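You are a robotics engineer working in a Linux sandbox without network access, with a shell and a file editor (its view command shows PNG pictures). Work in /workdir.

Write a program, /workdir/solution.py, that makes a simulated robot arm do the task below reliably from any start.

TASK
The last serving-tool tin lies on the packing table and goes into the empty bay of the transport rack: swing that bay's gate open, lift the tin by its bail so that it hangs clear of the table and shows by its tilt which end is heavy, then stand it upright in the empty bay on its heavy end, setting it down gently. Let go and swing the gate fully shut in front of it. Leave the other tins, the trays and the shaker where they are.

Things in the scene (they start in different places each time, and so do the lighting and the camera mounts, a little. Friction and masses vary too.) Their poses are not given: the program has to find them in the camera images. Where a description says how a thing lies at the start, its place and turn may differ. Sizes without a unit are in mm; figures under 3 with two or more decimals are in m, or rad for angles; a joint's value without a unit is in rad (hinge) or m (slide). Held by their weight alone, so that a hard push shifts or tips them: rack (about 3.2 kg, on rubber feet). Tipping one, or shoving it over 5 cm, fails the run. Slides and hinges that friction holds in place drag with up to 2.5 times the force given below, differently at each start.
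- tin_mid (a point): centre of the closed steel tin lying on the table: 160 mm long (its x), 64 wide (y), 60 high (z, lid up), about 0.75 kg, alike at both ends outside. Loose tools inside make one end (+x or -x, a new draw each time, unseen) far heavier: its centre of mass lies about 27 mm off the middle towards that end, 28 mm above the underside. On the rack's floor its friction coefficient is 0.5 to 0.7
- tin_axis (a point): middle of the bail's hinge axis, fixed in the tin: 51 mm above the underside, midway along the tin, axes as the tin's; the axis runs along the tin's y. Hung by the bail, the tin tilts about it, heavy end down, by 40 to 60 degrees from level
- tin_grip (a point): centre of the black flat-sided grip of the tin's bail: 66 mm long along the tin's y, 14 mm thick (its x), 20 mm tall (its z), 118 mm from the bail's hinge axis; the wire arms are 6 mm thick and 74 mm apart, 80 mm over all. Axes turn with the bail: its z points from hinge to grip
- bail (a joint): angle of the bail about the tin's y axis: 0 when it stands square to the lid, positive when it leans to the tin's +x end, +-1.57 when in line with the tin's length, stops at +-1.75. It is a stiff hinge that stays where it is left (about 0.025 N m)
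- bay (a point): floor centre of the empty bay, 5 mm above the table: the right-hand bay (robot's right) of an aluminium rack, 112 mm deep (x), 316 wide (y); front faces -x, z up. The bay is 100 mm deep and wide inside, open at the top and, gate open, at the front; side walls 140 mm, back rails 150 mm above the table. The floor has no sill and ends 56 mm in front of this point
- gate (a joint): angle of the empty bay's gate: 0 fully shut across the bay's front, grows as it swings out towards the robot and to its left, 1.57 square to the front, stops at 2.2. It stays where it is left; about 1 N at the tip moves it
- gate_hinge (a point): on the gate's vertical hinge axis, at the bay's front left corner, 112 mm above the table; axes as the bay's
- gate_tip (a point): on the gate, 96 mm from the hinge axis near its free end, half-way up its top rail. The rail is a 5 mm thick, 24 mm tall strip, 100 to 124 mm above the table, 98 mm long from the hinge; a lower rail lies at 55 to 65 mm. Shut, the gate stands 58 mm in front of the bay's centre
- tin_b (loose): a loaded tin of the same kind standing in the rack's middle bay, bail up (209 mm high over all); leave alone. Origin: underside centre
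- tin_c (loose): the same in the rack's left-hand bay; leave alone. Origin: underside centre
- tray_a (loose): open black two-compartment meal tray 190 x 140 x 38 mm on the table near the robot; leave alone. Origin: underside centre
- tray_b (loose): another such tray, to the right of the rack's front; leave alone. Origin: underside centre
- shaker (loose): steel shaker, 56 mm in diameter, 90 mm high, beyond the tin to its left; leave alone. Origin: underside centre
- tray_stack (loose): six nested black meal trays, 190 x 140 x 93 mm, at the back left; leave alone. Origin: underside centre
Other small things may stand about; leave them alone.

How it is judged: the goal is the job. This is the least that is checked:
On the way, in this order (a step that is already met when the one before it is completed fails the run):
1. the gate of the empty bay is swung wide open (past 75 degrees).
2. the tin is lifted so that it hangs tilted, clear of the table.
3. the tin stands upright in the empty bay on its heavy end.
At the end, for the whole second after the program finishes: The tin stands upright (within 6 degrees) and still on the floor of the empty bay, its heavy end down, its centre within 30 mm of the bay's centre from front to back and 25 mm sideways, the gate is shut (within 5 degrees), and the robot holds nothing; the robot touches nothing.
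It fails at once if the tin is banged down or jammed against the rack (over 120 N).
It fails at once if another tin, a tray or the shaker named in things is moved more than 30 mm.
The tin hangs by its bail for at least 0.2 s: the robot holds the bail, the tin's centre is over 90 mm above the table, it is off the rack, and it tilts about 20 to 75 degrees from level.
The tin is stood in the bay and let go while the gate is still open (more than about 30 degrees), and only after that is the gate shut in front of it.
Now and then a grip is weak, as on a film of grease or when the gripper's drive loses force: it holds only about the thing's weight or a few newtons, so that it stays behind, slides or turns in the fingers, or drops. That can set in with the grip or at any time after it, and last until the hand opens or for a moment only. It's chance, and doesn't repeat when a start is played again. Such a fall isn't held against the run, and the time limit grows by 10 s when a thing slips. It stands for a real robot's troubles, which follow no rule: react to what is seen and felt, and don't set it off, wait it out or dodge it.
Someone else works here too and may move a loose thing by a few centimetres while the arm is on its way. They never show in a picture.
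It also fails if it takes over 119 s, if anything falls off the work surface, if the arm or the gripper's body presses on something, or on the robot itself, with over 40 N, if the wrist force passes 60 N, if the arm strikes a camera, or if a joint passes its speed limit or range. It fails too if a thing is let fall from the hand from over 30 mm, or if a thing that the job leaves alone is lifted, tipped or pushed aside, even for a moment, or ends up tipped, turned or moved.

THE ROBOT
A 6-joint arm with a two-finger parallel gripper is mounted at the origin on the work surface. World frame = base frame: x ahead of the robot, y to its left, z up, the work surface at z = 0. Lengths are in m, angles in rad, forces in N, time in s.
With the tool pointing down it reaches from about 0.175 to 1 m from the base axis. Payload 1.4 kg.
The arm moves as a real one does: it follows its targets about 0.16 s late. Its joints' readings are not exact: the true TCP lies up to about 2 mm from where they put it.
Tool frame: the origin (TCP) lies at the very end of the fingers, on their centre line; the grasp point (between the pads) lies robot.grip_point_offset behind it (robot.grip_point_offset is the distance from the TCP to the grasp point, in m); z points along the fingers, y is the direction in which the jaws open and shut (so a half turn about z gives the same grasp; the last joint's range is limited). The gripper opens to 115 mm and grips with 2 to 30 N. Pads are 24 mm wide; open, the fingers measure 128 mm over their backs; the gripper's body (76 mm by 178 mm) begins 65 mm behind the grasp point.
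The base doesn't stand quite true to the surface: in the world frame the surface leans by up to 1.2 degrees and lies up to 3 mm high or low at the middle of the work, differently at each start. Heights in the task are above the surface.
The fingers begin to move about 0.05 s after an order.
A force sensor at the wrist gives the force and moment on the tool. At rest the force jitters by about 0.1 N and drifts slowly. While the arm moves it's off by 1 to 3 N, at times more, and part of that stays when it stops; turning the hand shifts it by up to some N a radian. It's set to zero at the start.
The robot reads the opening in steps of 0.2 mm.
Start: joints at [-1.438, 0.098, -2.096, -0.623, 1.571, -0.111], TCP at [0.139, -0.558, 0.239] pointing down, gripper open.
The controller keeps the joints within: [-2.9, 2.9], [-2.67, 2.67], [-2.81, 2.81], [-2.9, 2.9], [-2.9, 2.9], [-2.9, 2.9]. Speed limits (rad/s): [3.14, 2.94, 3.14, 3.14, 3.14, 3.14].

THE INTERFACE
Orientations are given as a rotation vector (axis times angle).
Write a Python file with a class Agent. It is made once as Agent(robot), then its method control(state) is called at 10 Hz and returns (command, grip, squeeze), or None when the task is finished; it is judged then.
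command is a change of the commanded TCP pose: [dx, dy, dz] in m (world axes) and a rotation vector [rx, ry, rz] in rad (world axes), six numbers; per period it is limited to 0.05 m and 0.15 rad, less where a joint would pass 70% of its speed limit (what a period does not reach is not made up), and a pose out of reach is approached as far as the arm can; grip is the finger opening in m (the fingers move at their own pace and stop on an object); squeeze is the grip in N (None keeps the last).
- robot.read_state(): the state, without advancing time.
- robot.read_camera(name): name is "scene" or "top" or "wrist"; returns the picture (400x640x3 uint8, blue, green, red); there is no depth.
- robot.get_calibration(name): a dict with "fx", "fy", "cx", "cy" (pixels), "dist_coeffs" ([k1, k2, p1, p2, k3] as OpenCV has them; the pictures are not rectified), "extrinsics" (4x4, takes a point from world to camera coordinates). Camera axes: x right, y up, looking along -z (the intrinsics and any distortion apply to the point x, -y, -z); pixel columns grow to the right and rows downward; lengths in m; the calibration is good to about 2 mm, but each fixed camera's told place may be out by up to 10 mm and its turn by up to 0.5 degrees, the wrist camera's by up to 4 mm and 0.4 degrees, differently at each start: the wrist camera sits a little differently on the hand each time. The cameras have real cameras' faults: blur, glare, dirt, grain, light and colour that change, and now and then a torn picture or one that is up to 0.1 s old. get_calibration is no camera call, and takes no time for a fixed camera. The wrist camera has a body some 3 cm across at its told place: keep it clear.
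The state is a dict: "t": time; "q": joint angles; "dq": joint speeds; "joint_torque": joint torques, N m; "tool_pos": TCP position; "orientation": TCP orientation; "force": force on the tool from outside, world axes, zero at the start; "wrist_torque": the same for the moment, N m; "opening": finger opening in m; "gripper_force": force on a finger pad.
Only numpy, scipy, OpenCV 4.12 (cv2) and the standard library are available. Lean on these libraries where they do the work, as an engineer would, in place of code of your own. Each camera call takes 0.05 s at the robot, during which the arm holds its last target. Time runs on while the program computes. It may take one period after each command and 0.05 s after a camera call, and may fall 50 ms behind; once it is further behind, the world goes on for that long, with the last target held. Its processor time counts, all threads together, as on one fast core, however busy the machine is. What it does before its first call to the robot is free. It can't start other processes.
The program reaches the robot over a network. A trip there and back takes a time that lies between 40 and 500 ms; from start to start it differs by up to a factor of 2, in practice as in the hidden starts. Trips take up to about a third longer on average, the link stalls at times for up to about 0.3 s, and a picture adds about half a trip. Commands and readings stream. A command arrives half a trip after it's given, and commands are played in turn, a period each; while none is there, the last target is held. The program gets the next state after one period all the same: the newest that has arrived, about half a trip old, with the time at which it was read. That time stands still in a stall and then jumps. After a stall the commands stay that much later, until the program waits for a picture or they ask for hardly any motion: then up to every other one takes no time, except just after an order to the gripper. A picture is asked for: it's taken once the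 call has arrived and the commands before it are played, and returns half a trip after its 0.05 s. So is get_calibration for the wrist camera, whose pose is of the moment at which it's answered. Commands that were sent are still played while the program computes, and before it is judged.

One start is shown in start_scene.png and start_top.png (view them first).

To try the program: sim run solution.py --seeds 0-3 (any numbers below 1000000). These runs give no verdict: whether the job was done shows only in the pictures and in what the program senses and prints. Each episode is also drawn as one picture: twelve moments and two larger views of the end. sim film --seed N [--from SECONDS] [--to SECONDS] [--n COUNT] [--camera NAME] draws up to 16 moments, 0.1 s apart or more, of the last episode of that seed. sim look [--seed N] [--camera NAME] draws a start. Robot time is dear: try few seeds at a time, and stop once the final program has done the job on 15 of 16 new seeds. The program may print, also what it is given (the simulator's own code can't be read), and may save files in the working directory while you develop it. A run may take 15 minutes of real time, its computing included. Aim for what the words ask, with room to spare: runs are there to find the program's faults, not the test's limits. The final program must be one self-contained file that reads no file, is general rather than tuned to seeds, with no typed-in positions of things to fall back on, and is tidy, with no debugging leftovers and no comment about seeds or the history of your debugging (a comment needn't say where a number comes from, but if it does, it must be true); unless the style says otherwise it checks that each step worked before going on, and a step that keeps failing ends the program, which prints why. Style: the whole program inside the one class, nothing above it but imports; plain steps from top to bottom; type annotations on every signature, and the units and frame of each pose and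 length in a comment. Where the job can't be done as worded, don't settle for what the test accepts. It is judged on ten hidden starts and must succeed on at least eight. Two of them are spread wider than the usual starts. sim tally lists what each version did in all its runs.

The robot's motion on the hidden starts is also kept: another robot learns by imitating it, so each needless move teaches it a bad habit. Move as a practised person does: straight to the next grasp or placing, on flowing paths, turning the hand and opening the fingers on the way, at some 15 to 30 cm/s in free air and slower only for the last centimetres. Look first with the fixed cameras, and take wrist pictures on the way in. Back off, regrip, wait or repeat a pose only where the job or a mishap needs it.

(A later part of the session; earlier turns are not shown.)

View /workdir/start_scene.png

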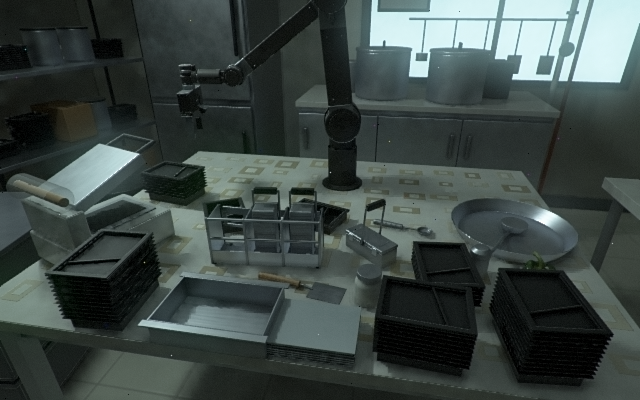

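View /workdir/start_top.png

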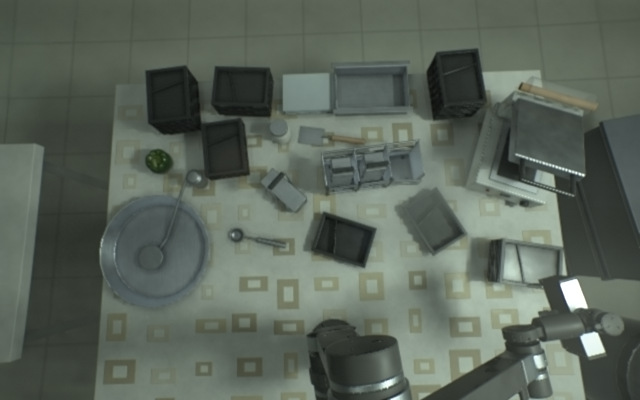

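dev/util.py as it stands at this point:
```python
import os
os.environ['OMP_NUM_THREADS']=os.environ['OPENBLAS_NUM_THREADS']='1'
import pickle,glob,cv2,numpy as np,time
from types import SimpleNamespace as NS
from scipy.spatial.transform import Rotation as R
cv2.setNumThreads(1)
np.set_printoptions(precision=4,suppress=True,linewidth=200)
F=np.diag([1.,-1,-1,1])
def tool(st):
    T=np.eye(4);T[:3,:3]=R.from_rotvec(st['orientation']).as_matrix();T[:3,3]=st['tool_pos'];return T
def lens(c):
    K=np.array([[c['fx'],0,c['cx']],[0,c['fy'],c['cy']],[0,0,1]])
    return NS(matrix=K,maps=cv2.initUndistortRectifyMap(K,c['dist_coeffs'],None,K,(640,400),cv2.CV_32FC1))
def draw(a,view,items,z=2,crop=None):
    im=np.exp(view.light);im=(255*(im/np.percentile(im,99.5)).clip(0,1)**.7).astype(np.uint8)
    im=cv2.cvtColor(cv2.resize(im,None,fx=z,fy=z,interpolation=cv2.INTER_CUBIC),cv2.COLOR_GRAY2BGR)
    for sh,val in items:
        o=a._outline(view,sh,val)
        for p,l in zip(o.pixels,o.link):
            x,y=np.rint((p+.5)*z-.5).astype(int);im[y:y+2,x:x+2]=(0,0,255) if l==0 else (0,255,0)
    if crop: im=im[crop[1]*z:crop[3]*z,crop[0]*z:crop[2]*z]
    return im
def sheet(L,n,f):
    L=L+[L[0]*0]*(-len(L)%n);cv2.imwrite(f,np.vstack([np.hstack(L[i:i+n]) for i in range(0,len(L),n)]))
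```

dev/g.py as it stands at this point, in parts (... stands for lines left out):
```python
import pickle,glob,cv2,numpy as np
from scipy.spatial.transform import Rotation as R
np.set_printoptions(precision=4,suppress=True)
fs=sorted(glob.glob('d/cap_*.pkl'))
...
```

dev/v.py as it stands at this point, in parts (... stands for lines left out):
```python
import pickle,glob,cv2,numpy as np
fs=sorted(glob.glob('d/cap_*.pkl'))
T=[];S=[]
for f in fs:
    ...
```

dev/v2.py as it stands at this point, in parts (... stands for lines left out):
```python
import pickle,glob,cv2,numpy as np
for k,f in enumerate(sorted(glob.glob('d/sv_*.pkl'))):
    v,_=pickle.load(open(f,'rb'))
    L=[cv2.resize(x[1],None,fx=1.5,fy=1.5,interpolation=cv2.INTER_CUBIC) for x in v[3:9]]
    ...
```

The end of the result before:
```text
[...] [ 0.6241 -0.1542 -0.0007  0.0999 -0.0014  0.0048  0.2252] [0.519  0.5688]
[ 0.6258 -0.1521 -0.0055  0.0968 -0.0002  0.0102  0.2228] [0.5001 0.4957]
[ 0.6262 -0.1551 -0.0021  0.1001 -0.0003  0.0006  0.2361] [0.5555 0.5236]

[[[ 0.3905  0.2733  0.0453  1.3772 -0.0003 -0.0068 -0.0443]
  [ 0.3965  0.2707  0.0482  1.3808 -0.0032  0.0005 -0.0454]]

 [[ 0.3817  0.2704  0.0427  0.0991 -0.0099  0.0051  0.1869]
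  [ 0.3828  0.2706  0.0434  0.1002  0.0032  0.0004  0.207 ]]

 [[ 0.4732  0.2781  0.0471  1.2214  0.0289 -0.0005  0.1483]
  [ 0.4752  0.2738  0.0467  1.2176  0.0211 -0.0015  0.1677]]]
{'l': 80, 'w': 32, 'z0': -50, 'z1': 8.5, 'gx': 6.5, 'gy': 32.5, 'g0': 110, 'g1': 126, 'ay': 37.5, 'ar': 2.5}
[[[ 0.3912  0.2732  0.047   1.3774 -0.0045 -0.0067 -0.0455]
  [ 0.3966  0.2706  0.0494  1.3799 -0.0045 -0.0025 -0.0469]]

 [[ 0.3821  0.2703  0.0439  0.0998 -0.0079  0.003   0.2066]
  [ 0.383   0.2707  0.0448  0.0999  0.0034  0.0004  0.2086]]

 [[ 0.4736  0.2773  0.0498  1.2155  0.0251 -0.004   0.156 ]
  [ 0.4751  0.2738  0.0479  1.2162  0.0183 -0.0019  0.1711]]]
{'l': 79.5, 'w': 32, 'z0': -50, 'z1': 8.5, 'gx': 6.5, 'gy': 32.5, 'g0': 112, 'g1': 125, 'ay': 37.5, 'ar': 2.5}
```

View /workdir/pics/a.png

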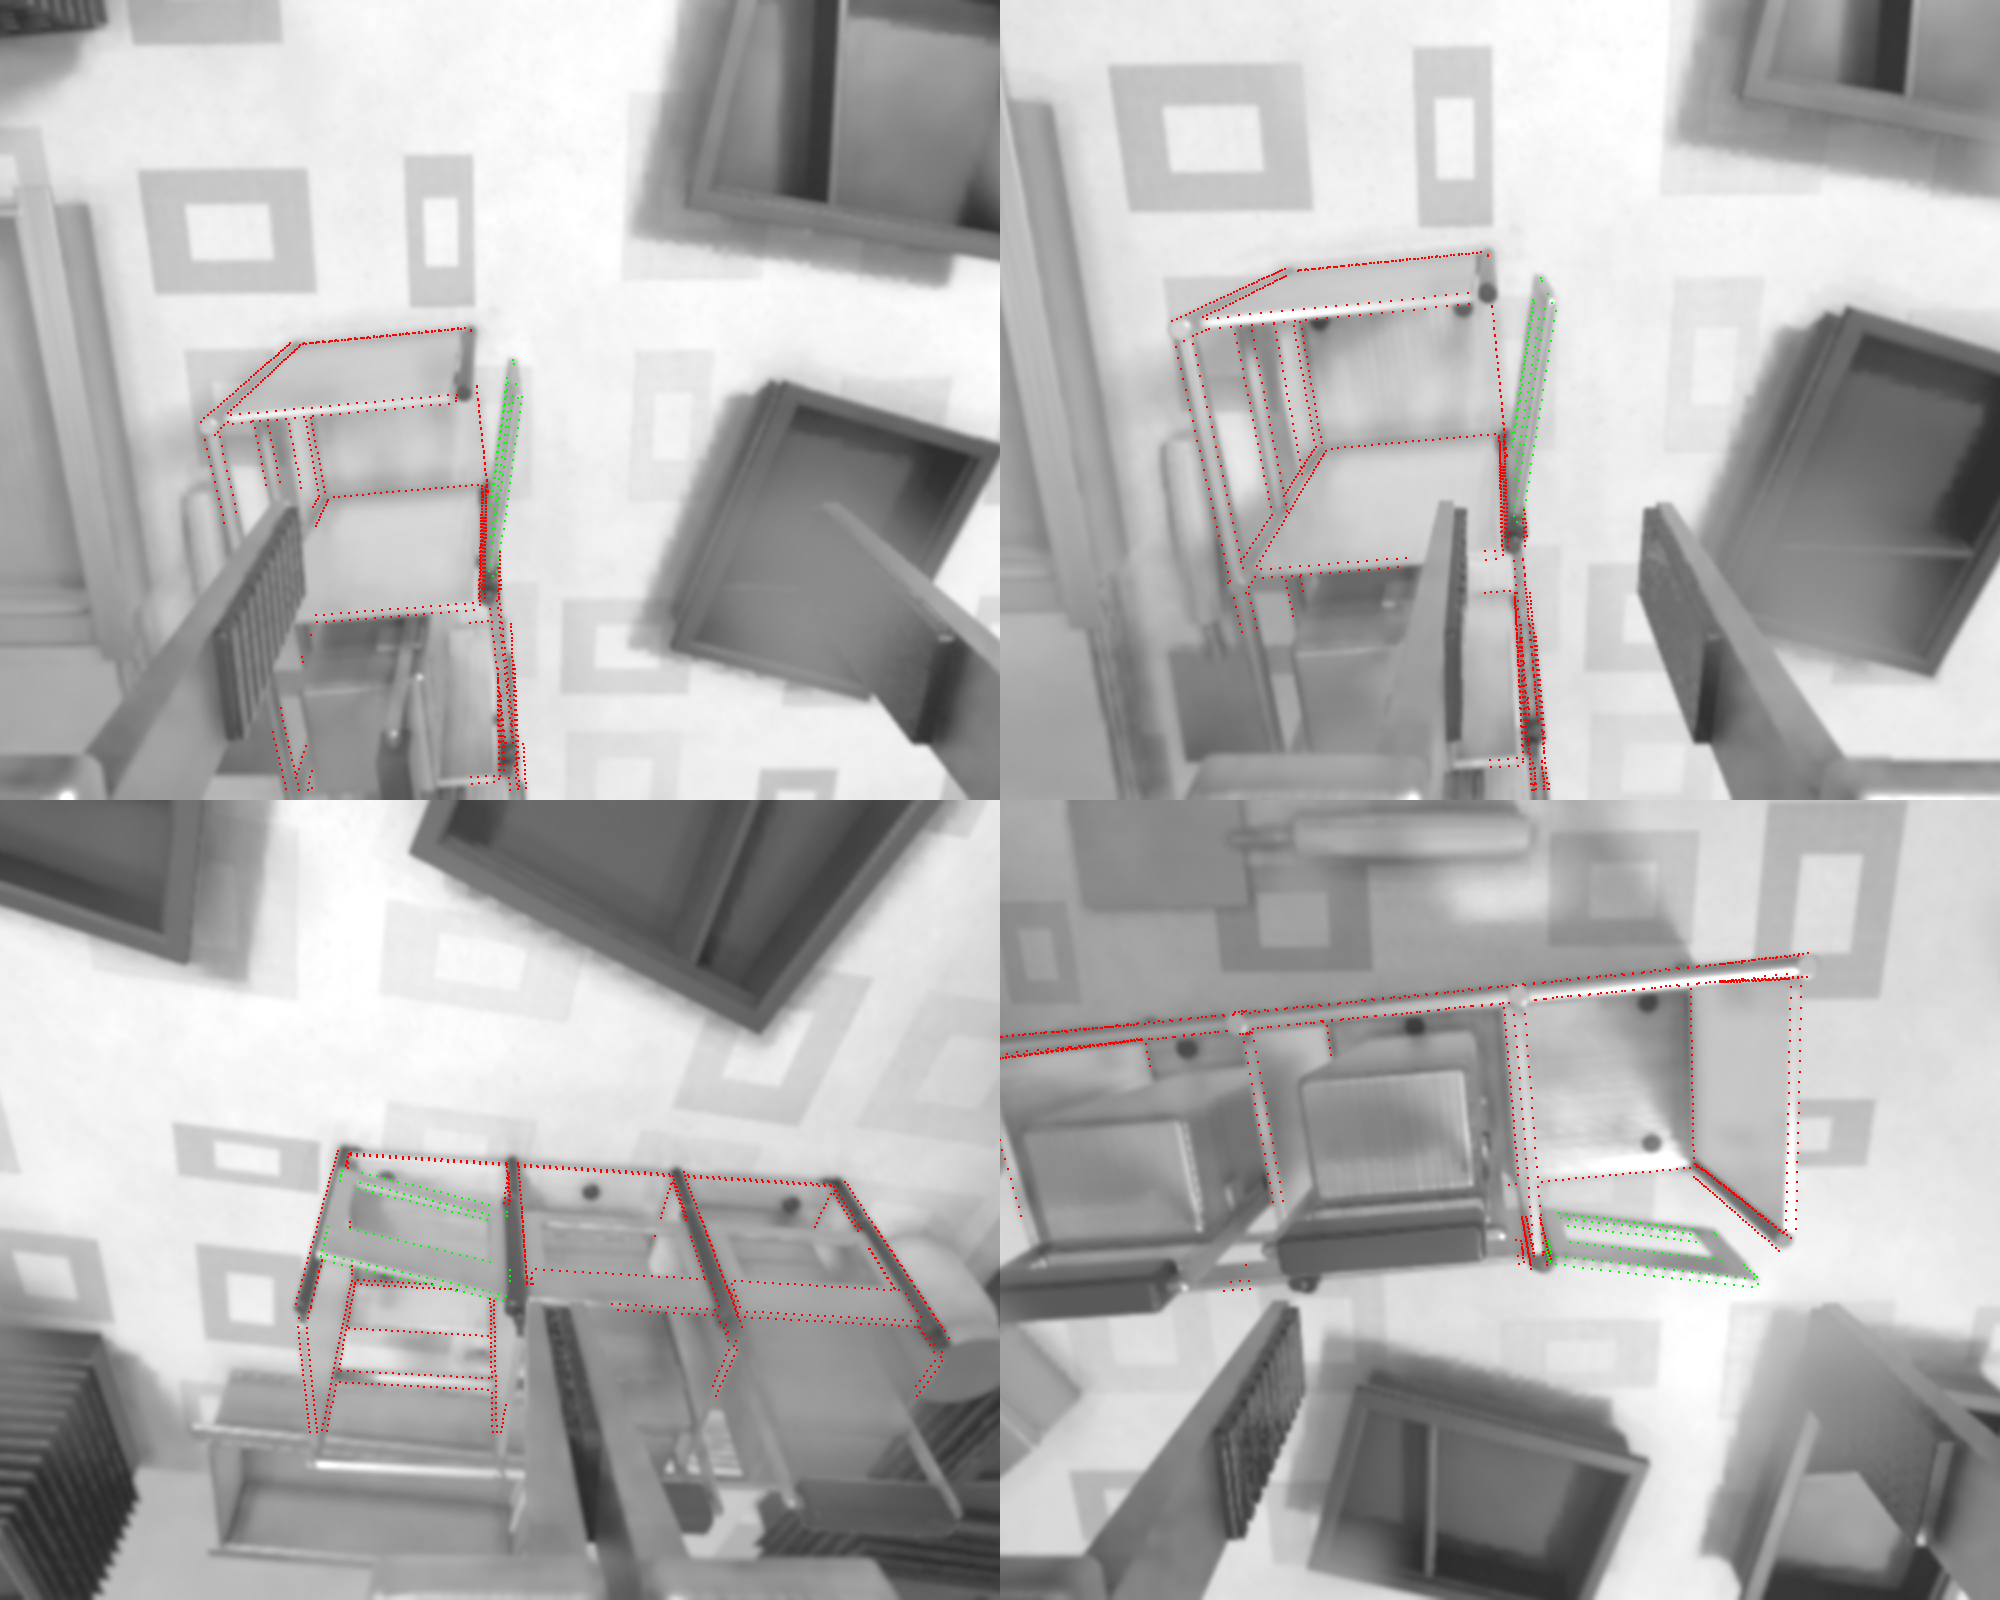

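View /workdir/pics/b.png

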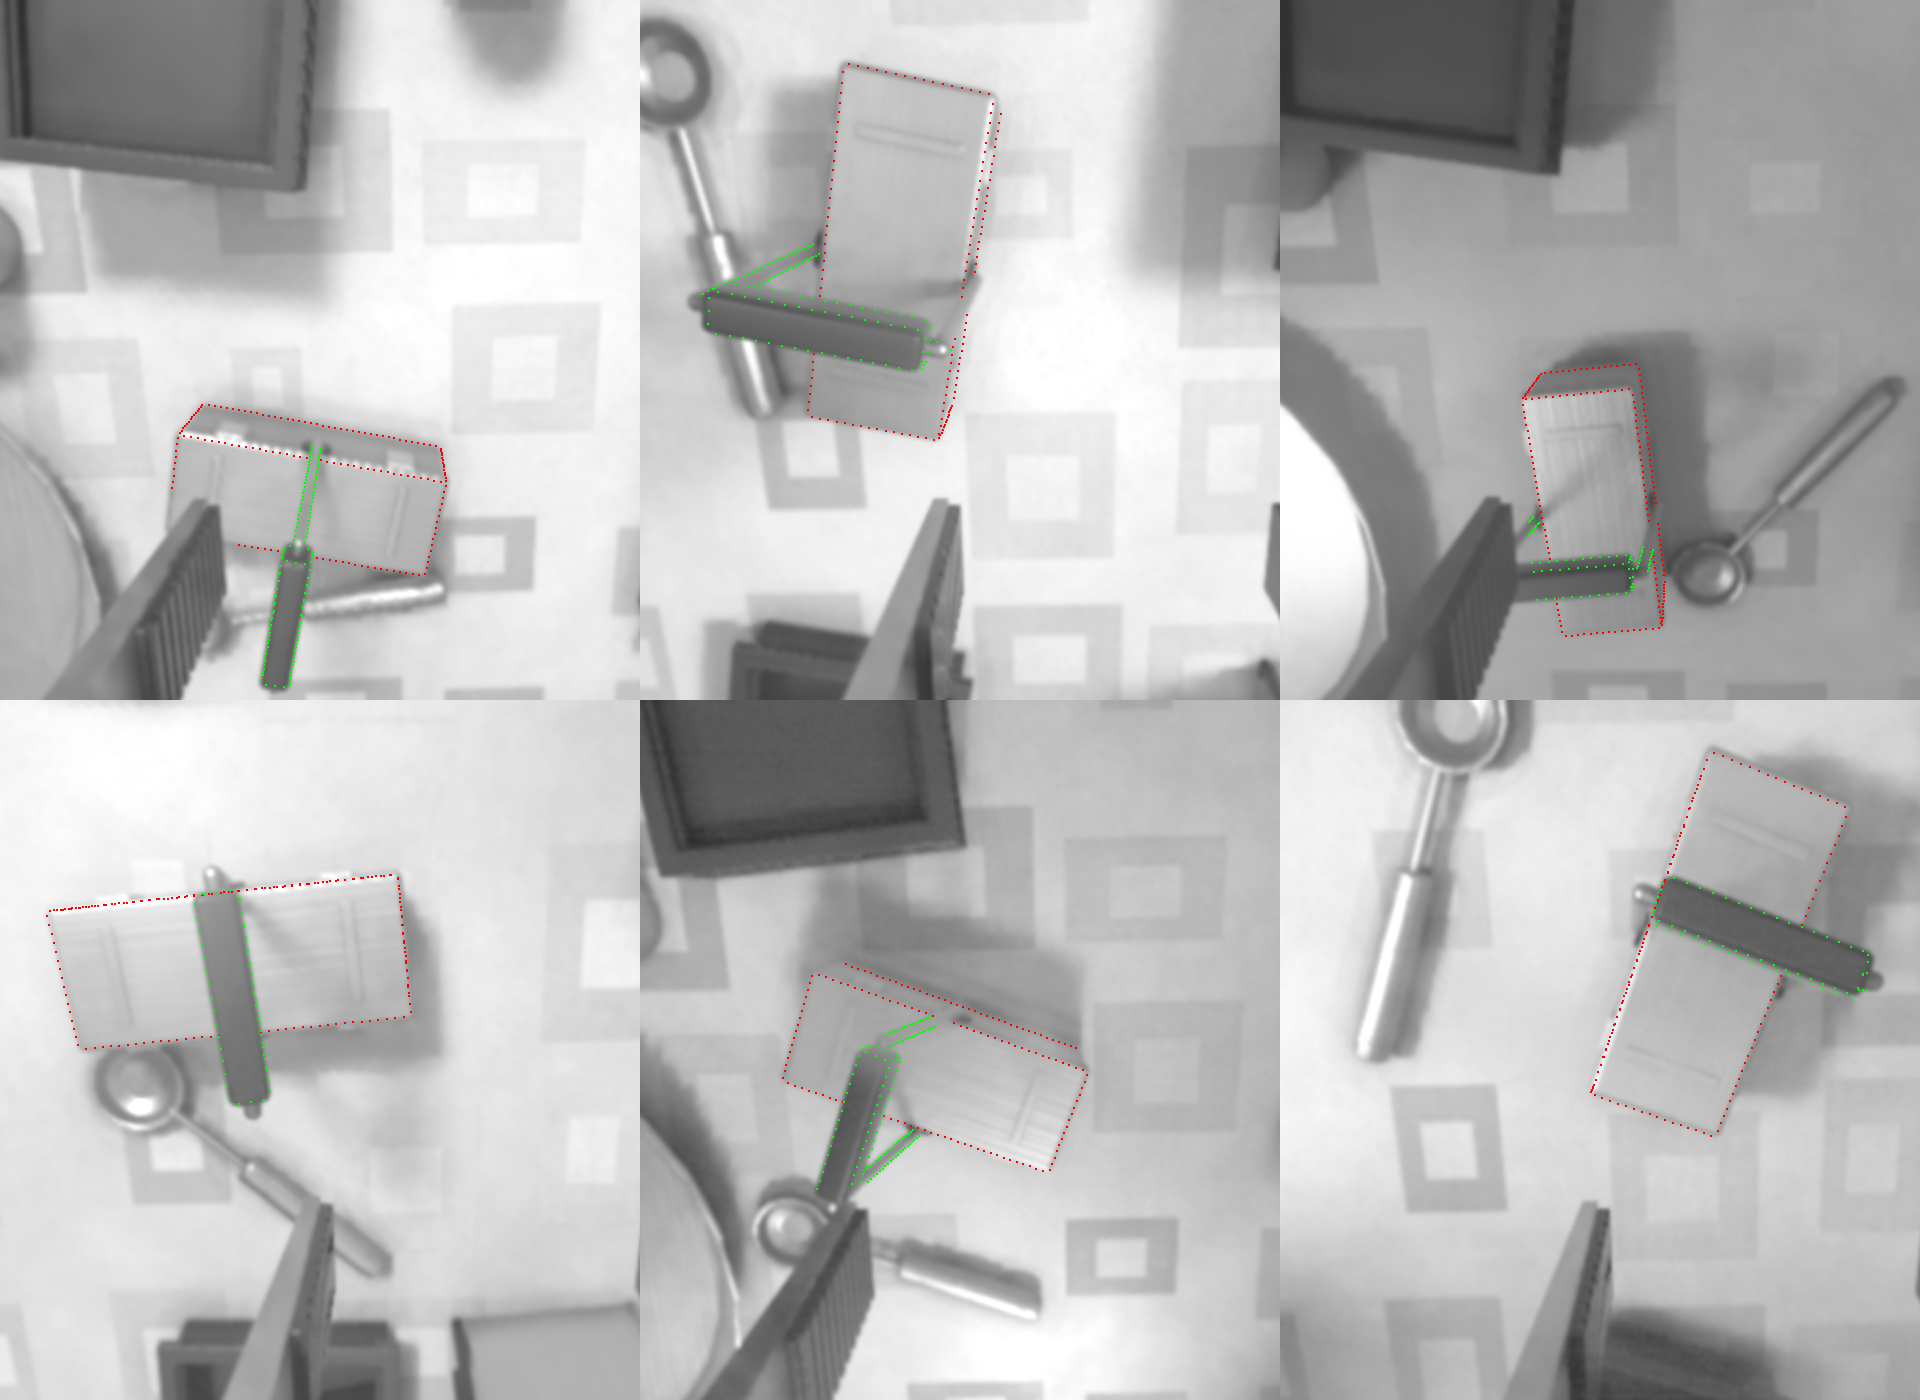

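```bash
cd /workdir; cat > dev/head.txt <<'E'
from types import SimpleNamespace
from typing import Any, Callable, Generator, Sequence

import cv2
import numpy as np
from scipy import ndimage
from scipy.spatial.transform import Rotation


class Agent:
    """Opens the rack's gate, stands the tin in the empty bay on its heavy end and shuts the gate.

    Lengths are in m, angles in rad, forces in N and poses in the world frame, unless a comment says otherwise.
    Bay frame: origin on the table under the empty bay's centre, x to its back, y to its left, z up.
    Hand pose: [x, y, z of the TCP, yaw of the tool's x axis, lean about that axis from pointing down].
    Rack pose: [x, y, z, yaw, roll, pitch of the bay frame, gate angle].
    Tin pose: [x, y, z of the middle of the bail's hinge, yaw, roll, tilt (+x end down), bail's lean from upright].
    A step that moves the arm is a generator: it yields one command per period.
    """

    PERIOD = 0.1  # s
    HINGE = np.array([-0.058, 0.052, 0.0])  # the gate's axis, m, bay frame
    FLOOR = 0.005  # the bay's floor, m above the table
    GATE_OPEN = 1.8  # rad
    BAIL = 0.118  # from the bail's hinge to the centre of its grip, m
    HALF_LENGTH = 0.080  # from the bail's hinge to an end of the tin, m
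    UNDERSIDE = 0.051  # from the bail's hinge to the tin's underside, m
    BITE = 0.015  # how far the TCP reaches past the centre of the grip, m
    CARRY = 0.062  # the hanging tin's lowest edge, m above the table: clear of the trays
    SQUEEZE = 25.0  # N

    def __init__(self, robot: Any) -> None:
        self.robot = robot
        self.random = np.random.default_rng(0)
        self.rack_shape = self._shape(self._rack_parts(), self._rack_frames, 0.007)
        self.rough_rack = self._shape(self._rack_parts(), self._rack_frames, 0.02)
        self.tin_shape = self._shape(self._tin_parts(), self._tin_frames, 0.004)
        self.rough_tin = self._shape(self._tin_parts(), self._tin_frames, 0.012)
        self.fingers = self._shape(self._finger_parts(), self._finger_frames, 0.002)

        self.state = robot.read_state()
        tool = self._tool(self.state)
        self.hand = np.r_[tool[:3, 3], np.arctan2(tool[1, 0], tool[0, 0]), 0]  # the commanded hand pose
        self.opening, self.squeeze = 0.115, self.SQUEEZE  # m, N
        self.cameras = {name: self._camera(name) for name in ("top", "scene", "wrist")}
        self.rack, self.tin = np.zeros(7), np.zeros(7)  # their poses as last seen
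        self.unloaded = np.zeros(3)  # the force reading with an empty hand, N
        self.steps = self._job()

    def control(self, state: dict) -> tuple[np.ndarray, float, float] | None:
        """One period: the next command of the job, or None when it has ended."""
        self.state = state
        try:
            return next(self.steps), self.opening, self.squeeze
        except StopIteration:
            print("Done: the tin stands in its bay on its heavy end, and the gate is shut.")
        except RuntimeError as reason:
            print(f"Gave up: {reason}.")
        return None

    # ------------------------------------------------------------------ the job

    def _job(self) -> Generator:
        """The whole task, from top to bottom."""
        self._survey()
        yield from self._open_gate()
        for _ in range(5):
            if ((yield from self._grasp_bail()) and (yield from self._lift_tin())
                    and (yield from self._carry_tin()) and (yield from self._stand_tin())):
                break
            yield from self._recover()
        else:
            raise RuntimeError("the tin could not be stood in the bay")
        yield from self._shut_gate()

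    def _survey(self) -> None:
        """Calibrate the wrist camera on the fingers; find the rack and the tin with the fixed cameras."""
        wrist = self.cameras["wrist"]
        wrist.extrinsics = wrist.extrinsics @ self._tool(self.state)  # from here on: tool to camera
        for _ in range(3):
            view = self._view("wrist", wrist.extrinsics)
            shift, found = self._fit([view], self.fingers, np.array([0, 0, 0, self.state["opening"]]), [0.003] * 3 + [0])
            if found.mean() > 0.35:
                wrist.extrinsics = wrist.extrinsics @ self._pose(shift[:3])
                break

        for _ in range(3):
            views = self._fixed_views()
            poses = [np.array([0.55, -0.1, 0, yaw, 0, 0, 0.2]) for yaw in np.arange(-0.77, 0.8, 0.07)]
            guesses = self._peaks(*self._search(views[:1], self.rough_rack, poses, (0.35, 0.5), 0.005), 3)
            self.rack, found = self._best_fit(views, self.rough_rack, guesses,
                                              [0.005, 0.005, 0.003, 0.03, 0.008, 0.008, 0.25])
            if found[0] > 0.38 and self._find_tin(views):
                return
        raise RuntimeError("the fixed cameras do not show the rack and the tin")

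    def _find_tin(self, views: list[SimpleNamespace]) -> bool:
        """Look for the tin lying anywhere within reach."""
        poses = [np.array([0.5, 0.1, self.UNDERSIDE, yaw, 0, 0, 0]) for yaw in np.arange(24) * np.pi / 24]
        score, values = self._search(views, self.rough_tin, poses, (0.35, 0.55), 0.005, np.arange(-12, 13) * 0.06)
        self.tin, found = self._best_fit(views, self.rough_tin, self._peaks(score, values, 6),
                                         [0.004, 0.004, 0.003, 0.06, 0.008, 0.008, 0.08])
        return found.min() > 0.28

    def _open_gate(self) -> Generator:
        """Reach behind the gate with shut fingers and draw it round."""
        self.opening = 0.0
        yield from self._move([self._in_bay(-0.05, -0.035, 0.235)])
        for _ in range(3):
            yield from self._see_rack([0.007, 0.007, 0.004, 0.02, 0.008, 0.008, 0.2])
            start = self.rack[6]
            if start > 1.55:
                return
            sweep = [self._at_gate(angle, 0.074, -0.011, 0.106, -0.4 * angle)
                     for angle in np.linspace(start, self.GATE_OPEN, 12)]
            behind = self._at_gate(start, 0.072, -0.024, 0.106, -0.4 * start)
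            above = behind + [0, 0, 0.06, 0, 0]
            if (yield from self._move([above, behind, *sweep[1:]], speed=0.17, rounding=0.006, stop=self._bump(10))):
                self.rack[6] = self.GATE_OPEN
                yield from self._see_rack([0.001, 0.001, 0.001, 0.003, 0.002, 0.002, 0.25], link=1)
                if self.rack[6] > 1.55:
                    return
            print("The gate is not open yet: reaching for it again.")
            yield from self._move([self._raised(0.235), self._in_bay(-0.05, -0.035, 0.235)])
        raise RuntimeError("the gate does not open")

    def _grasp_bail(self) -> Generator:
        """Go over the tin, look at it closely and close the fingers on the flat sides of its grip."""
        self.tin = self._turned_to_hand(self.tin)
        over = self._at_grip(self.tin, 0.075)
        route = [over]
        if np.linalg.norm(over[:2] - self.hand[:2]) > 0.15:
            spot = self._to_bay(over)
            high = self._raised(0.17) if self.hand[2] < 0.17 else self.hand
            route = [high, np.r_[self._in_bay(min(-0.14, spot[0]), 0.5 * (spot[1] + 0.05), 0.26)[:3],
                                 (self.hand[3:] + over[3:]) / 2], over]
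        yield from self._move(route, opening=(0.25, 0.06))
        if not (yield from self._see_lying_tin()):
            print("The tin is not where it was.")
            return False
        self.unloaded = self.state["force"].copy()
        route = [self._at_grip(self.tin, 0.025), self._at_grip(self.tin, -self.BITE)]
        if not (yield from self._move(route, speed=0.15, arrival=0.02, stop=self._bump(7))):
            print("The fingers met something on the way to the bail.")
            return False
        self.opening, self.squeeze = 0.0, self.SQUEEZE
        yield from self._wait(lambda: self.state["opening"] < 0.022 and self.state["gripper_force"] > 8, 1.5)
        if not 0.010 < self.state["opening"] < 0.022:
            print("The fingers missed the bail.")
            return False
        return True

    def _lift_tin(self) -> Generator:
        """Lift the tin clear, bringing the bail upright, and see by its tilt which end is heavy."""
        upright = np.r_[self.tin[:6], 0]
        first, top = self._at_grip(upright, 0.02 - self.BITE), self._at_grip(upright, -self.BITE)
        top[2] = self.rack[2] + self.CARRY + 0.094 + self.BAIL - self.BITE
        top[2] = max(top[2], first[2] + 0.04)
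        if not (yield from self._move([first, top], speed=0.13, acceleration=0.3, stop=self._dropped)):
            print("The bail slipped out of the fingers during the lift.")
            return False
        view = yield from self._look()
        if self._dropped() or self.unloaded[2] - self.state["force"][2] < 3.5:
            print("The tin stayed behind.")
            return False
        return self._see_hanging_tin(view, (-0.8, 0.8))

    def _carry_tin(self) -> Generator:
        """Carry the tin round the open gate to the bay's mouth, turning its heavy end to the front."""
        ahead = self.rack[3] + self.hand[3] - self.tin[3]
        yaw = self._reachable_yaw(ahead, self._in_bay(0, 0, 0), 2 * np.pi)
        height = self.CARRY + self._hang(self.tin[5])[1] + self.tin[2] * -1 + self.hand[2]
        start = self._to_bay(self.hand)
        route = [self._in_bay(x, y, height) for x, y in ((-0.245, 0.09), (-0.225, 0), (-0.125, 0))]
        if start[1] < 0.09:
            route = route[1:]
        for point in route:
            point[3] = yaw
        if start[0] > -0.16:
            route.insert(0, np.r_[self._in_bay(-0.165, start[1], height)[:3], self.hand[3:]])
        side = np.sign(np.cos(self.tin[3] - self.hand[3] - np.pi / 2))
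        if not (yield from self._move(route, acceleration=0.4, rounding=0.02, stop=self._dropped)):
            print("The tin slipped out of the fingers on the way.")
            return False
        view = yield from self._look()
        if self._dropped() or not self._see_hanging_tin(view, (side * self.tin[5],)):
            return False
        view.blockers.append((self.tin_shape.solids + [0, 0, 0, 0, 0.004, 0.004, 0.004], self._tin_frames(self.tin)))
        rack, found = self._fit([view], self.rack_shape, self.rack, [0.002, 0.002, 0.001, 0.005, 0.003, 0.003, 0.08])
        if found[0] > 0.35:
            self.rack = rack
        return True

    def _stand_tin(self) -> Generator:
        """Touch the heavy end's edge down in the bay, roll the tin upright over it, and let go."""
        reach = self.hand[:3] - self.tin[:3]  # from the hinge to the TCP
        turn = self.hand[3] + (self.rack[3] - self.tin[3] + np.pi) % (2 * np.pi) - np.pi
        edge = -0.032  # where the edge touches down, x in the bay frame

        def holding(tilt: float, gap: float, ahead: float = 0) -> np.ndarray:
            """The hand pose with the tin at a tilt (rad) and its edge `gap` m over, `ahead` m past its spot."""
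            lead, drop = self._hang(tilt)
            return np.r_[self._in_bay(edge + ahead - lead, 0, self.FLOOR + gap + drop)[:3] + reach, turn, 0]

        tilt, hanging = self.tin[5], self.state["force"][2]

        def borne() -> float:
            """The share of the tin's weight that the floor bears, N."""
            return self.state["force"][2] - hanging

        def trouble() -> bool:
            """The tin is gone, or it presses on something."""
            return self._dropped() or np.linalg.norm(self.state["force"] - [*side, hanging]) > 6

        side = self.state["force"][:2].copy()
        if not (yield from self._move([holding(tilt, 0.04, -0.015), holding(tilt, -0.012)], speed=0.12,
                                      arrival=0.019, creep=0.012, stop=lambda: self._dropped() or borne() > 2.5)):
            pass
        if self._dropped():
            print("The tin slipped out of the fingers in the bay.")
            return False
        gap = self.state["tool_pos"][2] - holding(tilt, 0)[2]
        print("gap", gap, self.hand[2] - holding(tilt, 0)[2])
        arc = [holding(angle, gap + 0.002) for angle in np.linspace(tilt, np.pi / 2, 10)[1:]]
        yield from self._move(arc, speed=0.05, rounding=0.002, stop=self._dropped)
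        yield from self._wait(lambda: False, 0.3)
        weight = self.unloaded[2] - hanging
        yield from self._move([holding(np.pi / 2, gap - 0.006, 0.006)], speed=0.01, stop=lambda: borne() > weight - 1.5)
        self.opening = 0.045
        yield from self._wait(lambda: self.state["opening"] > 0.025, 1.0)
        yield from self._move([self._raised(0.245)], speed=0.15)
        view = yield from self._look()
        guess = np.r_[self._in_bay(0.019, 0, self.FLOOR + self.HALF_LENGTH)[:3], self.rack[3], 0, np.pi / 2, 0]
        self.tin, found = self._fit([view], self.tin_shape, guess, [0.006, 0.004, 0.002, 0.04, 0.02, 0.05, 0.06])
        print("standing", self._to_bay(self.tin), self.tin[3:], found)
        return True

    def _recover(self) -> Generator:
        raise RuntimeError("no recovery")
        yield

    def _shut_gate(self) -> Generator:
        """Push the gate shut with the fingertips, the hand leaning away from the tins' bails."""
        lean = 0.42
        yaw = self._reachable_yaw(self.rack[3] - np.pi / 2, self.hand, np.pi)
        flip = np.sign(np.cos(yaw - self.rack[3] + np.pi / 2))

        def pushing(angle: float, clearance: float = 0, height: float = 0.110) -> np.ndarray:
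            """The hand pose with the fingertips `clearance` m outside the gate at an angle (rad)."""
            offset = 0.0025 + 0.0055 * abs(np.cos(angle)) + 0.012 * abs(np.sin(angle)) + clearance
            return np.r_[self._at_gate(angle, 0.076, offset, height, 0)[:3], yaw, flip * lean]

        self.opening = 0.0
        for attempt in range(3):
            start = self.rack[6]
            route = [pushing(start, 0.018, 0.19), pushing(start, 0.016)]
            if attempt == 0:
                route.insert(0, (pushing(start, 0.018, 0.245) * 2 + self.hand) / 3)
            route += [pushing(angle) for angle in np.linspace(start, 0, 14)[1:]]
            route[-1] = pushing(0, -0.0005 - 0.002 * attempt)
            yield from self._move(route, speed=0.18, rounding=0.007, arrival=0.008, creep=0.02, stop=self._bump(7))
            yield from self._wait(lambda: False, 0.2)
            yield from self._move([pushing(0, 0.02, 0.125), pushing(0, 0.03, 0.2)], speed=0.15)
            self.rack[6] = 0.02
            yield from self._see_rack([0.002, 0.002, 0.002, 0.005, 0.003, 0.003, 0.15])
            if self.rack[6] < 0.05:
                return
            print("The gate is still ajar: pushing it again.")
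        raise RuntimeError("the gate does not shut")

    # ------------------------------------------------------------------ looking at the things

    def _see_rack(self, doubt: Sequence[float], link: int = 0) -> Generator:
        """Update the rack's pose from a wrist picture; doubt is per parameter, link the part that must show."""
        for _ in range(3):
            view = yield from self._look()
            rack, found = self._fit([view], self.rack_shape, self.rack, doubt)
            if found[link] > 0.3:
                self.rack = rack
                return
        raise RuntimeError("the wrist camera does not show the rack")

    def _see_lying_tin(self) -> Generator:
        """Update the resting tin's pose from a wrist picture, allowing for it to have been moved."""
        for _ in range(2):
            view = yield from self._look()
            poses = [self.tin + [0, 0, 0, turn, 0, 0, 0] for turn in np.arange(-5, 6) * 0.07]
            leans = self.tin[6] + np.arange(-8, 9) * 0.035
            guesses = self._peaks(*self._search([view], self.rough_tin, poses, (0.07, 0.07), 0.003, leans), 3)
            tin, found = self._best_fit([view], self.tin_shape, guesses, [0.003, 0.003, 0.005, 0.04, 0.01, 0.01, 0.04])
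            if found.min() > 0.3:
                self.tin = tin
                return True
        return False

    def _see_hanging_tin(self, view: SimpleNamespace, tilts: Sequence[float]) -> bool:
        """Measure how the tin hangs, starting from tilts (rad); afterwards its +x end is the heavy one."""
        hinge = self.hand[:3] - [0, 0, self.BAIL - self.BITE]
        guesses = [np.r_[hinge, self.hand[3] + np.pi / 2, 0, tilt, 0] for tilt in tilts]
        tin, found = self._best_fit([view], self.tin_shape, guesses, [0.003, 0.003, 0.003, 0.01, 0.02, 0.12, 0.025])
        if found[0] < 0.3 or not 0.4 < abs(tin[5]) < 1.3:
            print("The tin does not hang as it should.")
            return False
        self.tin = tin if tin[5] > 0 else self._reversed(tin)
        return True

    # ------------------------------------------------------------------ places

    def _in_bay(self, x: float, y: float, z: float) -> np.ndarray:
        """The hand pose at a point of the bay frame (m), pointing down with the jaws along the bay's x."""
        return np.r_[(self._rack_frames(self.rack)[0] @ [x, y, z, 1])[:3], self.rack[3] - np.pi / 2, 0]

    def _to_bay(self, pose: np.ndarray) -> np.ndarray:
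        """The place of a world pose in the bay frame, m."""
        return np.linalg.solve(self._rack_frames(self.rack)[0], np.r_[pose[:3], 1])[:3]

    def _at_gate(self, angle: float, radius: float, outside: float, height: float, turn: float) -> np.ndarray:
        """The hand pose beside the gate at an angle: m along it, m outside it, m over the table, rad of extra yaw."""
        point = self._pose(self.HINGE, -angle) @ [-outside, -radius, height, 1]
        return self._in_bay(*point[:3]) + [0, 0, 0, turn, 0]

    def _at_grip(self, tin: np.ndarray, above: float) -> np.ndarray:
        """The hand pose in line with a tin's bail, the TCP `above` m beyond the centre of its grip."""
        point = self._tin_frames(tin)[1] @ [0, 0, self.BAIL + above, 1]
        return np.r_[point[:3], tin[3] - np.pi / 2, -tin[6]]

    def _raised(self, height: float) -> np.ndarray:
        """The present hand pose, moved up to `height` m over the table."""
        return np.r_[self.hand[:2], self.rack[2] + height, self.hand[3:]]

    def _hang(self, tilt: float) -> tuple[float, float]:
        """How far the heavy end's lower edge lies ahead of and below the bail's hinge (m) at a tilt (rad)."""
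        return (self.HALF_LENGTH * np.cos(tilt) - self.UNDERSIDE * np.sin(tilt),
                self.HALF_LENGTH * np.sin(tilt) + self.UNDERSIDE * np.cos(tilt))

    @staticmethod
    def _reversed(tin: np.ndarray) -> np.ndarray:
        """The same tin pose, with the other end called +x."""
        return tin * [1, 1, 1, 1, -1, -1, -1] + [0, 0, 0, np.pi, 0, 0, 0]

    def _turned_to_hand(self, tin: np.ndarray) -> np.ndarray:
        """The same tin pose, named so that the grasp on it leaves the least turning, whichever end is heavy."""
        middle = self.rack[3] - 0.3
        halves = np.round((middle + np.pi / 2 - tin[3]) / np.pi)
        named = self._reversed(tin) if halves % 2 else tin.copy()
        named[3] = tin[3] + halves * np.pi
        return named

    def _reachable_yaw(self, yaw: float, place: np.ndarray, repeat: float) -> float:
        """Of the hand yaws `repeat` rad apart, the nearest to the present one that the last joint allows at a place."""
        base = np.arctan2(place[1], place[0]) - 0.1  # about the first joint's angle there
        options = yaw + repeat * np.arange(-3, 4)
        excess = np.maximum(np.abs(base - options) - 2.7, 0)
        return options[np.argmin(np.abs(options - self.hand[3]) + 100 * excess)]

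    # ------------------------------------------------------------------ moving and feeling

    def _move(self, route: list[np.ndarray], speed: float = 0.27, acceleration: float = 0.6, rounding: float = 0.015,
              arrival: float = 0, creep: float = 0.05, opening: tuple[float, float] | None = None,
              stop: Callable[[], bool] | None = None) -> Generator:
        """Flow through the hand poses of a route, rounding its corners over `rounding` m.

        speed is in m/s and acceleration in m/s2; the last `arrival` m go at `creep` m/s. opening is
        (share of the way, m) at which the fingers are reset. Returns False if stop() cut the move short.
        """
        weights = np.array([1, 1, 1, 0.21, 0.21])  # m per rad, so that turning limits the pace too
        corners = np.array([self.hand, *route]) * weights

        def lengths(points: np.ndarray) -> np.ndarray:
            """Distance along a line of weighted poses, m."""
            steps = np.diff(points, axis=0)
            return np.r_[0, np.cumsum(np.maximum(np.linalg.norm(steps[:, :3], axis=1),
                                                 np.linalg.norm(steps[:, 3:], axis=1)) + 1e-9)]

        along = lengths(corners)
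        count = int(along[-1] / 0.001) + 5
        path = make_interp_spline(along, corners, k=1)(np.linspace(0, along[-1], count))
        pad = int(4 * rounding / 0.001) + 1
        padded = np.pad(path, ((pad, pad), (0, 0)), "reflect", reflect_type="odd")
        path = ndimage.gaussian_filter1d(padded, rounding / 0.001, axis=0)[pad:-pad]
        along = lengths(path)
        bend = np.linalg.norm(np.gradient(np.gradient(path[:, :3], along, axis=0), along, axis=0), axis=1)
        limit = np.minimum(speed, np.sqrt(1.5 * acceleration / (bend + 1e-6)))
        limit[along[-1] - along < arrival] = creep
        limit[[0, -1]] = 0
        pace = np.sqrt((limit ** 2 + 2 * acceleration * np.abs(along[:, None] - along)).min(1))
        times = np.r_[0, np.cumsum(2 * np.diff(along) / (pace[1:] + pace[:-1]))]
        ticks = np.linspace(0, 1, int(times[-1] / self.PERIOD) + 2)[1:]
        for share, target in zip(ticks, make_interp_spline(times, path / weights, k=1)(ticks * times[-1])):
            if stop is not None and stop():
                return False
            if opening is not None and share >= opening[0]:
                self.opening = opening[1]
            before, after = (Rotation.from_euler("ZX", [pose[3], np.pi + pose[4]]) for pose in (self.hand, target))
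            command = np.r_[target[:3] - self.hand[:3], (after * before.inv()).as_rotvec()]
            self.hand = target
            yield command
        return True

    def _wait(self, done: Callable[[], bool], longest: float) -> Generator:
        """Hold still until done(), for at most `longest` s."""
        for _ in range(round(longest / self.PERIOD)):
            if done():
                return
            yield np.zeros(6)

    def _look(self) -> Generator:
        """Let the arm come to rest and return a wrist view. The hand pose is reset to the measured place."""
        yield from self._wait(lambda: np.abs(self.state["dq"]).max() < 0.03
                              and np.linalg.norm(self.state["tool_pos"] - self.hand[:3]) < 0.005, 1.2)
        view = self._view("wrist")
        self.hand[:3] = self.state["tool_pos"]
        return view

    def _bump(self, limit: float) -> Callable[[], bool]:
        """A test for the wrist force having changed by over `limit` N from what it is now."""
        before = self.state["force"].copy()
        return lambda: np.linalg.norm(self.state["force"] - before) > limit

    def _dropped(self) -> bool:
        """Whether the fingers have closed on nothing."""
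        return self.state["opening"] < 0.007

    def _tool(self, state: dict) -> np.ndarray:
        """4x4 world pose of the tool in a state."""
        pose = self._pose(state["tool_pos"])
        pose[:3, :3] = Rotation.from_rotvec(state["orientation"]).as_matrix()
        return pose

E
cp dev/vision.txt dev/vision0.txt
python3 - <<'E'
s=open('/workdir/dev/vision.txt').read()
def rep(a,b):
    global s
    assert s.count(a)==1,a
    s=s.replace(a,b)
a=s.index('        parts = [(0, "box", -56');b=s.index('    @staticmethod\n    def _tin_parts')
s=s[:a]+'''        parts = [(0, "box", -55.5, 56, -54, 262, 3, 5), (0, "box", 51, 53.5, -52, 260, 5, 49),
                 (0, "rod", 51.2, 57.8, -52, 260, 142.7, 149.3), (0, "rod", 50.7, 57.3, -52, 260, 84, 90.6),
                 (1, "box", -2.2, 2.2, -98, -5, 101, 124), (1, "box", -2.2, 2.2, -98, -5, 55, 65),
                 (1, "mask", -2.5, 2.5, -98, -88, 55, 124), (1, "mask", -2.5, 2.5, -14, -5, 55, 124)]
        for y in (-52, 52, 156, 260):
            parts += [(0, "box", -51, 50, y - 2, y + 2, 5, 140), (0, "rod", 50, 58, y - 4, y + 4, 3, 152),
                      (0, "rod", -61, -54, y - 3.5, y + 3.5, 3, 138)]
        for y in (104, 208):
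            parts += [(0, "mask", -34, 34, y - 36, y + 36, 5, 166), (0, "mask", -36, -10, y - 42, y + 42, 85, 214),
                      (0, "box", -60.2, -55.8, y - 46, y + 47, 101, 124), (0, "mask", -61, -55, y - 46, y + 47, 55, 65)]
        return parts + [(0, "mask", -63, -53, y - 5, y + 5, 50, 130) for y in (52, 156, 260)]

'''+s[b:]
rep('''(0, "box", -80, 80, -32, 32, -51, 9), (1, "box", -7, 7, -33, 33, 108, 128),''','''(0, "box", -79.7, 79.7, -32, 32, -50.5, 8.7), (1, "box", -6.5, 6.5, -32.5, 32.5, 110, 126),''')
rep('-11.5, 11.5, 0, 3, -48, -2), (link, "mask", -12, 12, 3, 8, -80, 1)','-10.7, 10.7, 0.2, 3, -47.4, -0.2), (link, "mask", -10, 10, 5, 8, -80, -3)')
a=s.index('    def _view(');b=s.index('        grey = grey.astype')
s=s[:a]+'''    def _camera(self, name: str) -> SimpleNamespace:
        """A camera's intrinsics, its maps for rectifying, and its extrinsics with OpenCV's camera axes."""
        told = self.robot.get_calibration(name)
        matrix = np.array([[told["fx"], 0, told["cx"]], [0, told["fy"], told["cy"]], [0, 0, 1]])
        maps = cv2.initUndistortRectifyMap(matrix, np.array(told["dist_coeffs"]), None, matrix, (640, 400), cv2.CV_32FC1)
        return SimpleNamespace(matrix=matrix, maps=maps, extrinsics=np.diag([1, -1, -1, 1]) @ told["extrinsics"])

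    def _fixed_views(self) -> list[SimpleNamespace]:
        """New views from the top and the scene camera."""
        return [self._view(name, self.cameras[name].extrinsics) for name in ("top", "scene")]

    def _view(self, name: str, to_camera: np.ndarray | None = None) -> SimpleNamespace:
        """Take a picture, rectify it and find its gradients.

        to_camera takes points to the camera's axes; without it the camera is placed by the hand's world pose.
        """
        lens, blockers = self.cameras[name], []
        picture = self.robot.read_camera(name)
        if to_camera is None:
            self.state = self.robot.read_state()
            tool = self._tool(self.state)
            to_camera = lens.extrinsics @ np.linalg.inv(tool)
            blockers.append((self.fingers.solids + [0, 0, 0, 0, 0.003, 0.003, 0.003],
                             tool @ self._finger_frames(np.array([0, 0, 0, self.state["opening"]]))))
        grey = cv2.remap(picture, *lens.maps, cv2.INTER_LINEAR, borderMode=cv2.BORDER_REPLICATE)
'''+s[b:]
a=s.index('        blockers = []\n');b=s.index('        return SimpleNamespace(name=name')
s=s[:a]+s[b:]
a=s.index('    def _search(');b=s.index('    @staticmethod\n    def _peaks')
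s=s[:a]+'''    def _evidence(self, view: SimpleNamespace, place: np.ndarray, cell: float) -> list[np.ndarray]:
        """Pictures of edges in eight directions and of thin dark things, for a search in `cell` m steps near a place."""
        pixels_per_m = view.focal / np.linalg.norm(place - view.eye)
        slack = 0.6 * cell * pixels_per_m + (1.2 if view.name == "scene" else 0)
        spread = np.ones((2 * int(0.5 + slack) + 1,) * 2, np.uint8)
        pictures = []
        for angle in np.arange(8) * np.pi / 8:
            c, s = np.float32([np.cos(angle), np.sin(angle)])
            edge = self._edge_strength(view.slope @ [c, s], view.slope @ [-s, c])
            edge = cv2.GaussianBlur(cv2.dilate(edge, spread), (0, 0), 0.7)
            pictures.append(edge - 0.7 * cv2.blur(edge, (21, 21)))
        width = 2 * int(0.025 * pixels_per_m) + 1
        dark = cv2.morphologyEx(view.light, cv2.MORPH_BLACKHAT, np.ones((width, width), np.uint8))
        return pictures + [cv2.GaussianBlur(np.minimum(dark / 0.6, 1), (0, 0), 0.7)]

    def _search(self, views: list[SimpleNamespace], shape: SimpleNamespace, poses: list[np.ndarray],
                reach: Sequence[float], cell: float, leans: Sequence[float] = ()) -> tuple[np.ndarray, np.ndarray]:
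        """Slide the shape over the table in `cell` m steps, up to reach (x, y in m) from poses at one place.

        With leans (rad) the shape is a tin, whose black grip is looked for at each of them.
        Returns the best score in each cell and the pose that gave it.
        """
        margin, size = int(0.3 / cell), (2 * np.array(reach) / cell).astype(int) + 1
        corner = poses[0][:2] - cell * (size // 2 + margin)
        pictures = [self._evidence(view, poses[0][:3], cell) for view in views]
        layers = {}

        def total(index: int, points: np.ndarray, kinds: Sequence[int]) -> np.ndarray:
            """One view's mean evidence at world points (m), for each shift of them."""
            found = np.zeros(size, np.float32)
            cells = np.rint((points[:, :2] - corner) / cell).astype(int) - size // 2
            for (i, j), level, kind in zip(cells, np.rint(points[:, 2] / cell).astype(int), kinds):
                if (index, level, kind) not in layers:
                    plane = [[0, cell, corner[0]], [cell, 0, corner[1]], [0, 0, level * cell], [0, 0, 1]]
                    layers[index, level, kind] = cv2.warpPerspective(
                        pictures[index][kind], views[index].matrix @ plane, tuple(size[::-1] + 2 * margin),
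                        flags=cv2.WARP_INVERSE_MAP)
                found += layers[index, level, kind][i:i + size[0], j:j + size[1]]
            return found / max(len(points), 1)

        best, values = np.full(size, -1.0, np.float32), np.zeros((*size, 7))
        for pose in poses:
            score, joint = np.zeros(size, np.float32), np.full(size, pose[6])
            for index, view in enumerate(views):
                seen = self._outline(view, shape, pose, in_picture=False)
                normal = seen.normal[seen.link == 0]
                kinds = np.rint(np.arctan2(normal[:, 1], normal[:, 0]) * 8 / np.pi).astype(int) % 8
                score += total(index, seen.points[seen.link == 0], kinds)
            if len(leans):
                grips = np.array([[(self.BAIL * np.sin(lean), y, self.BAIL * np.cos(lean), 1)
                                   for y in (-0.026, -0.009, 0.009, 0.026)] for lean in leans])
                dark = np.array([sum(total(index, grip[:, :3], [8] * 4) for index in range(len(views)))
                                 for grip in grips @ self._pose(pose[:3], *pose[3:5]).T])
                score, joint = score + 0.4 * dark.max(0), np.asarray(leans)[dark.argmax(0)]
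            better = score > best
            best[better], values[better] = score[better], pose
            values[better, 6] = joint[better]
        values[..., :2] += cell * (np.indices(size).transpose(1, 2, 0) - size // 2)
        return best, values

'''+s[b:]
rep('''    def _fit(self''','''    def _best_fit(self, views: list[SimpleNamespace], shape: SimpleNamespace, guesses: list[np.ndarray],
                  doubt: Sequence[float]) -> tuple[np.ndarray, np.ndarray]:
        """The fit that finds most of the shape, of those from several guesses."""
        fits = [self._fit(views, shape, guess, doubt) for guess in guesses]
        return max(fits, key=lambda fit: fit[1][0] * (fit[1][1] + 0.3))

    def _fit(self''')
h=open('/workdir/dev/head.txt').read().replace('from scipy.spatial','from scipy.interpolate import make_interp_spline\nfrom scipy.spatial')
open('/workdir/solution.py','w').write(h+s)
E
cat > dev/wrap.txt <<'E'


import pickle as _pk, time as _tm
_Base = Agent
class _Rob:
    def __init__(s, r, a): s.r=r; s.a=a
    def read_state(s): return s.r.read_state()
    def get_calibration(s,n):
        c=s.r.get_calibration(n); s.a.D['cal'][n]=c; return c
    def read_camera(s,n):
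        im=s.r.read_camera(n); s.a.D['pics'].append([n,im]); return im
class Agent(_Base):
    def __init__(s, robot):
        np.set_printoptions(precision=4,suppress=True,linewidth=200)
        s.D=dict(cal={},pics=[],fits=[],log=[],q0=None); s.depth=0
        super().__init__(_Rob(robot,s))
    def _view(s,*a,**k):
        v=super()._view(*a,**k); v.id=len(s.D['pics'])-1
        s.D['pics'][-1]+= [v.matrix,v.eye,v.blockers,v.focal,s.state]; return v
    def _rec(s,views,shape,r,g,doubt):
        nm=[k for k,v in s.__dict__.items() if v is shape][0]
        s.D['fits'].append((s.state['t'],[v.id for v in views],nm,r,g,doubt))
        if VERB: print('%.1f'%s.state['t'],nm,r[0],r[1].round(2))
    def _fit(s,views,shape,g,doubt,*a,**k):
        r=super()._fit(views,shape,g,doubt,*a,**k)
        if not s.depth: s._rec(views,shape,r,[g.copy()],doubt)
        return r
    def _best_fit(s,views,shape,g,doubt,*a,**k):
        s.depth+=1; r=super()._best_fit(views,shape,g,doubt,*a,**k); s.depth-=1
        s._rec(views,shape,r,g,doubt); return r
    def control(s,st):
        r=super().control(st)
        g=s.steps.gi_yieldfrom if r is not None else None
        ph=g.gi_code.co_name if g is not None else ''
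        s.D['log'].append((st,s.hand.copy(),s.opening,ph,s.rack.copy()))
        if r is None:
            f='/workdir/d/run_%d.pkl'%(_tm.time()*1e3%1e9); _pk.dump(s.D,open(f,'wb')); print(f)
        elif HOOK: r=HOOK(s,st,r,ph)
        return r
VERB=True; HOOK=None
E
cat > dev/go.sh <<'E'
#!/bin/bash
cd /workdir; cat solution.py dev/wrap.txt $2 > dev/run.py; sim run dev/run.py --seeds $1
E
chmod +x dev/go.sh
cat > dev/t4.py <<'E'
from util import *
import sys;sys.path.insert(0,'.')
from solution import Agent
class Rob:
    def __init__(s,v): s.v={n:(im,c,st) for n,im,c,st in v[:3]}
    def read_state(s): return s.v['wrist'][2]
    def get_calibration(s,n): return s.v[n][1]
    def read_camera(s,n): return s.v[n][0]
D=[]
for f in sorted(glob.glob('d/cap_*.pkl')):
    d=pickle.load(open(f,'rb'));D.append([(k,*d[k],d['st']) for k in('top','scene','wrist')])
for f in sorted(glob.glob('d/sv_*.pkl')): D.append(pickle.load(open(f,'rb'))[0])
for f in sorted(glob.glob('d/run_*.pkl')):
    d=pickle.load(open(f,'rb'));D.append([(n,[p for p in d['pics'] if p[0]==n][0][1],d['cal'][n],d['log'][0][0]) for n in('top','scene','wrist')])
class A(Agent):
    def _best_fit(s,views,shape,g,doubt):
        fits=[s._fit(views,shape,x,doubt) for x in g];sc=np.array([f[1][0]*(f[1][1]+.3) for f in fits]);k=sc.argmax()
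        print('  ',k,fits[k][1].round(2),sc.round(2),end='');return fits[k]
for v in D:
    a=A(Rob(v));t=time.time()
    try:a._survey()
    except RuntimeError as e: print(e)
    print(a.tin[[0,1,3,6]].round(3),'%.2f'%(time.time()-t))
E
python3 dev/t4.py
```

```text
   0 [0.52 0.43] [0.38 0.25 0.11]   2 [0.43 0.3 ] [0.21 0.16 0.26 0.09 0.13 0.21][ 0.58  -0.008  1.425 -0.157] 0.89
   0 [0.52 0.44] [0.39 0.17 0.22]   0 [0.51 0.54] [0.43 0.17 0.16 0.23 0.13 0.16][ 0.499  0.18   2.882 -0.17 ] 0.88
   0 [0.5  0.52] [0.41 0.12 0.17]   3 [0.46 0.77] [0.28 0.29 0.18 0.49 0.26 0.26][ 0.531  0.213  0.113 -0.137] 0.83
   0 [0.54 0.56] [0.46 0.26 0.11]   0 [0.46 0.7 ] [0.46 0.16 0.23 0.13 0.24 0.19][0.505 0.199 2.895 0.267] 0.75
   0 [0.51 0.44] [0.38 0.13 0.08]   0 [0.45 0.63] [0.41 0.23 0.17 0.19 0.21 0.08][0.375 0.274 2.988 0.142] 0.73
   0 [0.46 0.5 ] [0.37 0.08 0.1 ]   0 [0.52 0.65] [0.49 0.1  0.14 0.17 0.11 0.16][ 0.475  0.294  1.931 -0.275] 0.75
   0 [0.49 0.32] [0.31 0.11 0.24]   0 [0.62 0.7 ] [0.61 0.12 0.16 0.37 0.17 0.18][ 0.397  0.28   1.384 -0.051] 0.75
   0 [0.53 0.52] [0.43 0.1  0.12]   0 [0.4 0.6] [0.36 0.18 0.17 0.17 0.19 0.21][0.397 0.274 0.074 0.164] 0.74
   2 [0.46 0.32] [0.13 0.11 0.28]   0 [0.51 0.53] [0.42 0.13 0.15 0.19 0.1  0.12][0.476 0.271 1.212 0.16 ] 0.73
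   0 [0.47 0.47] [0.36 0.07 0.12]   1 [0.39 0.48] [0.15 0.31 0.14 0.15 0.16 0.09][0.408 0.255 2.215 0.138] 0.78
```

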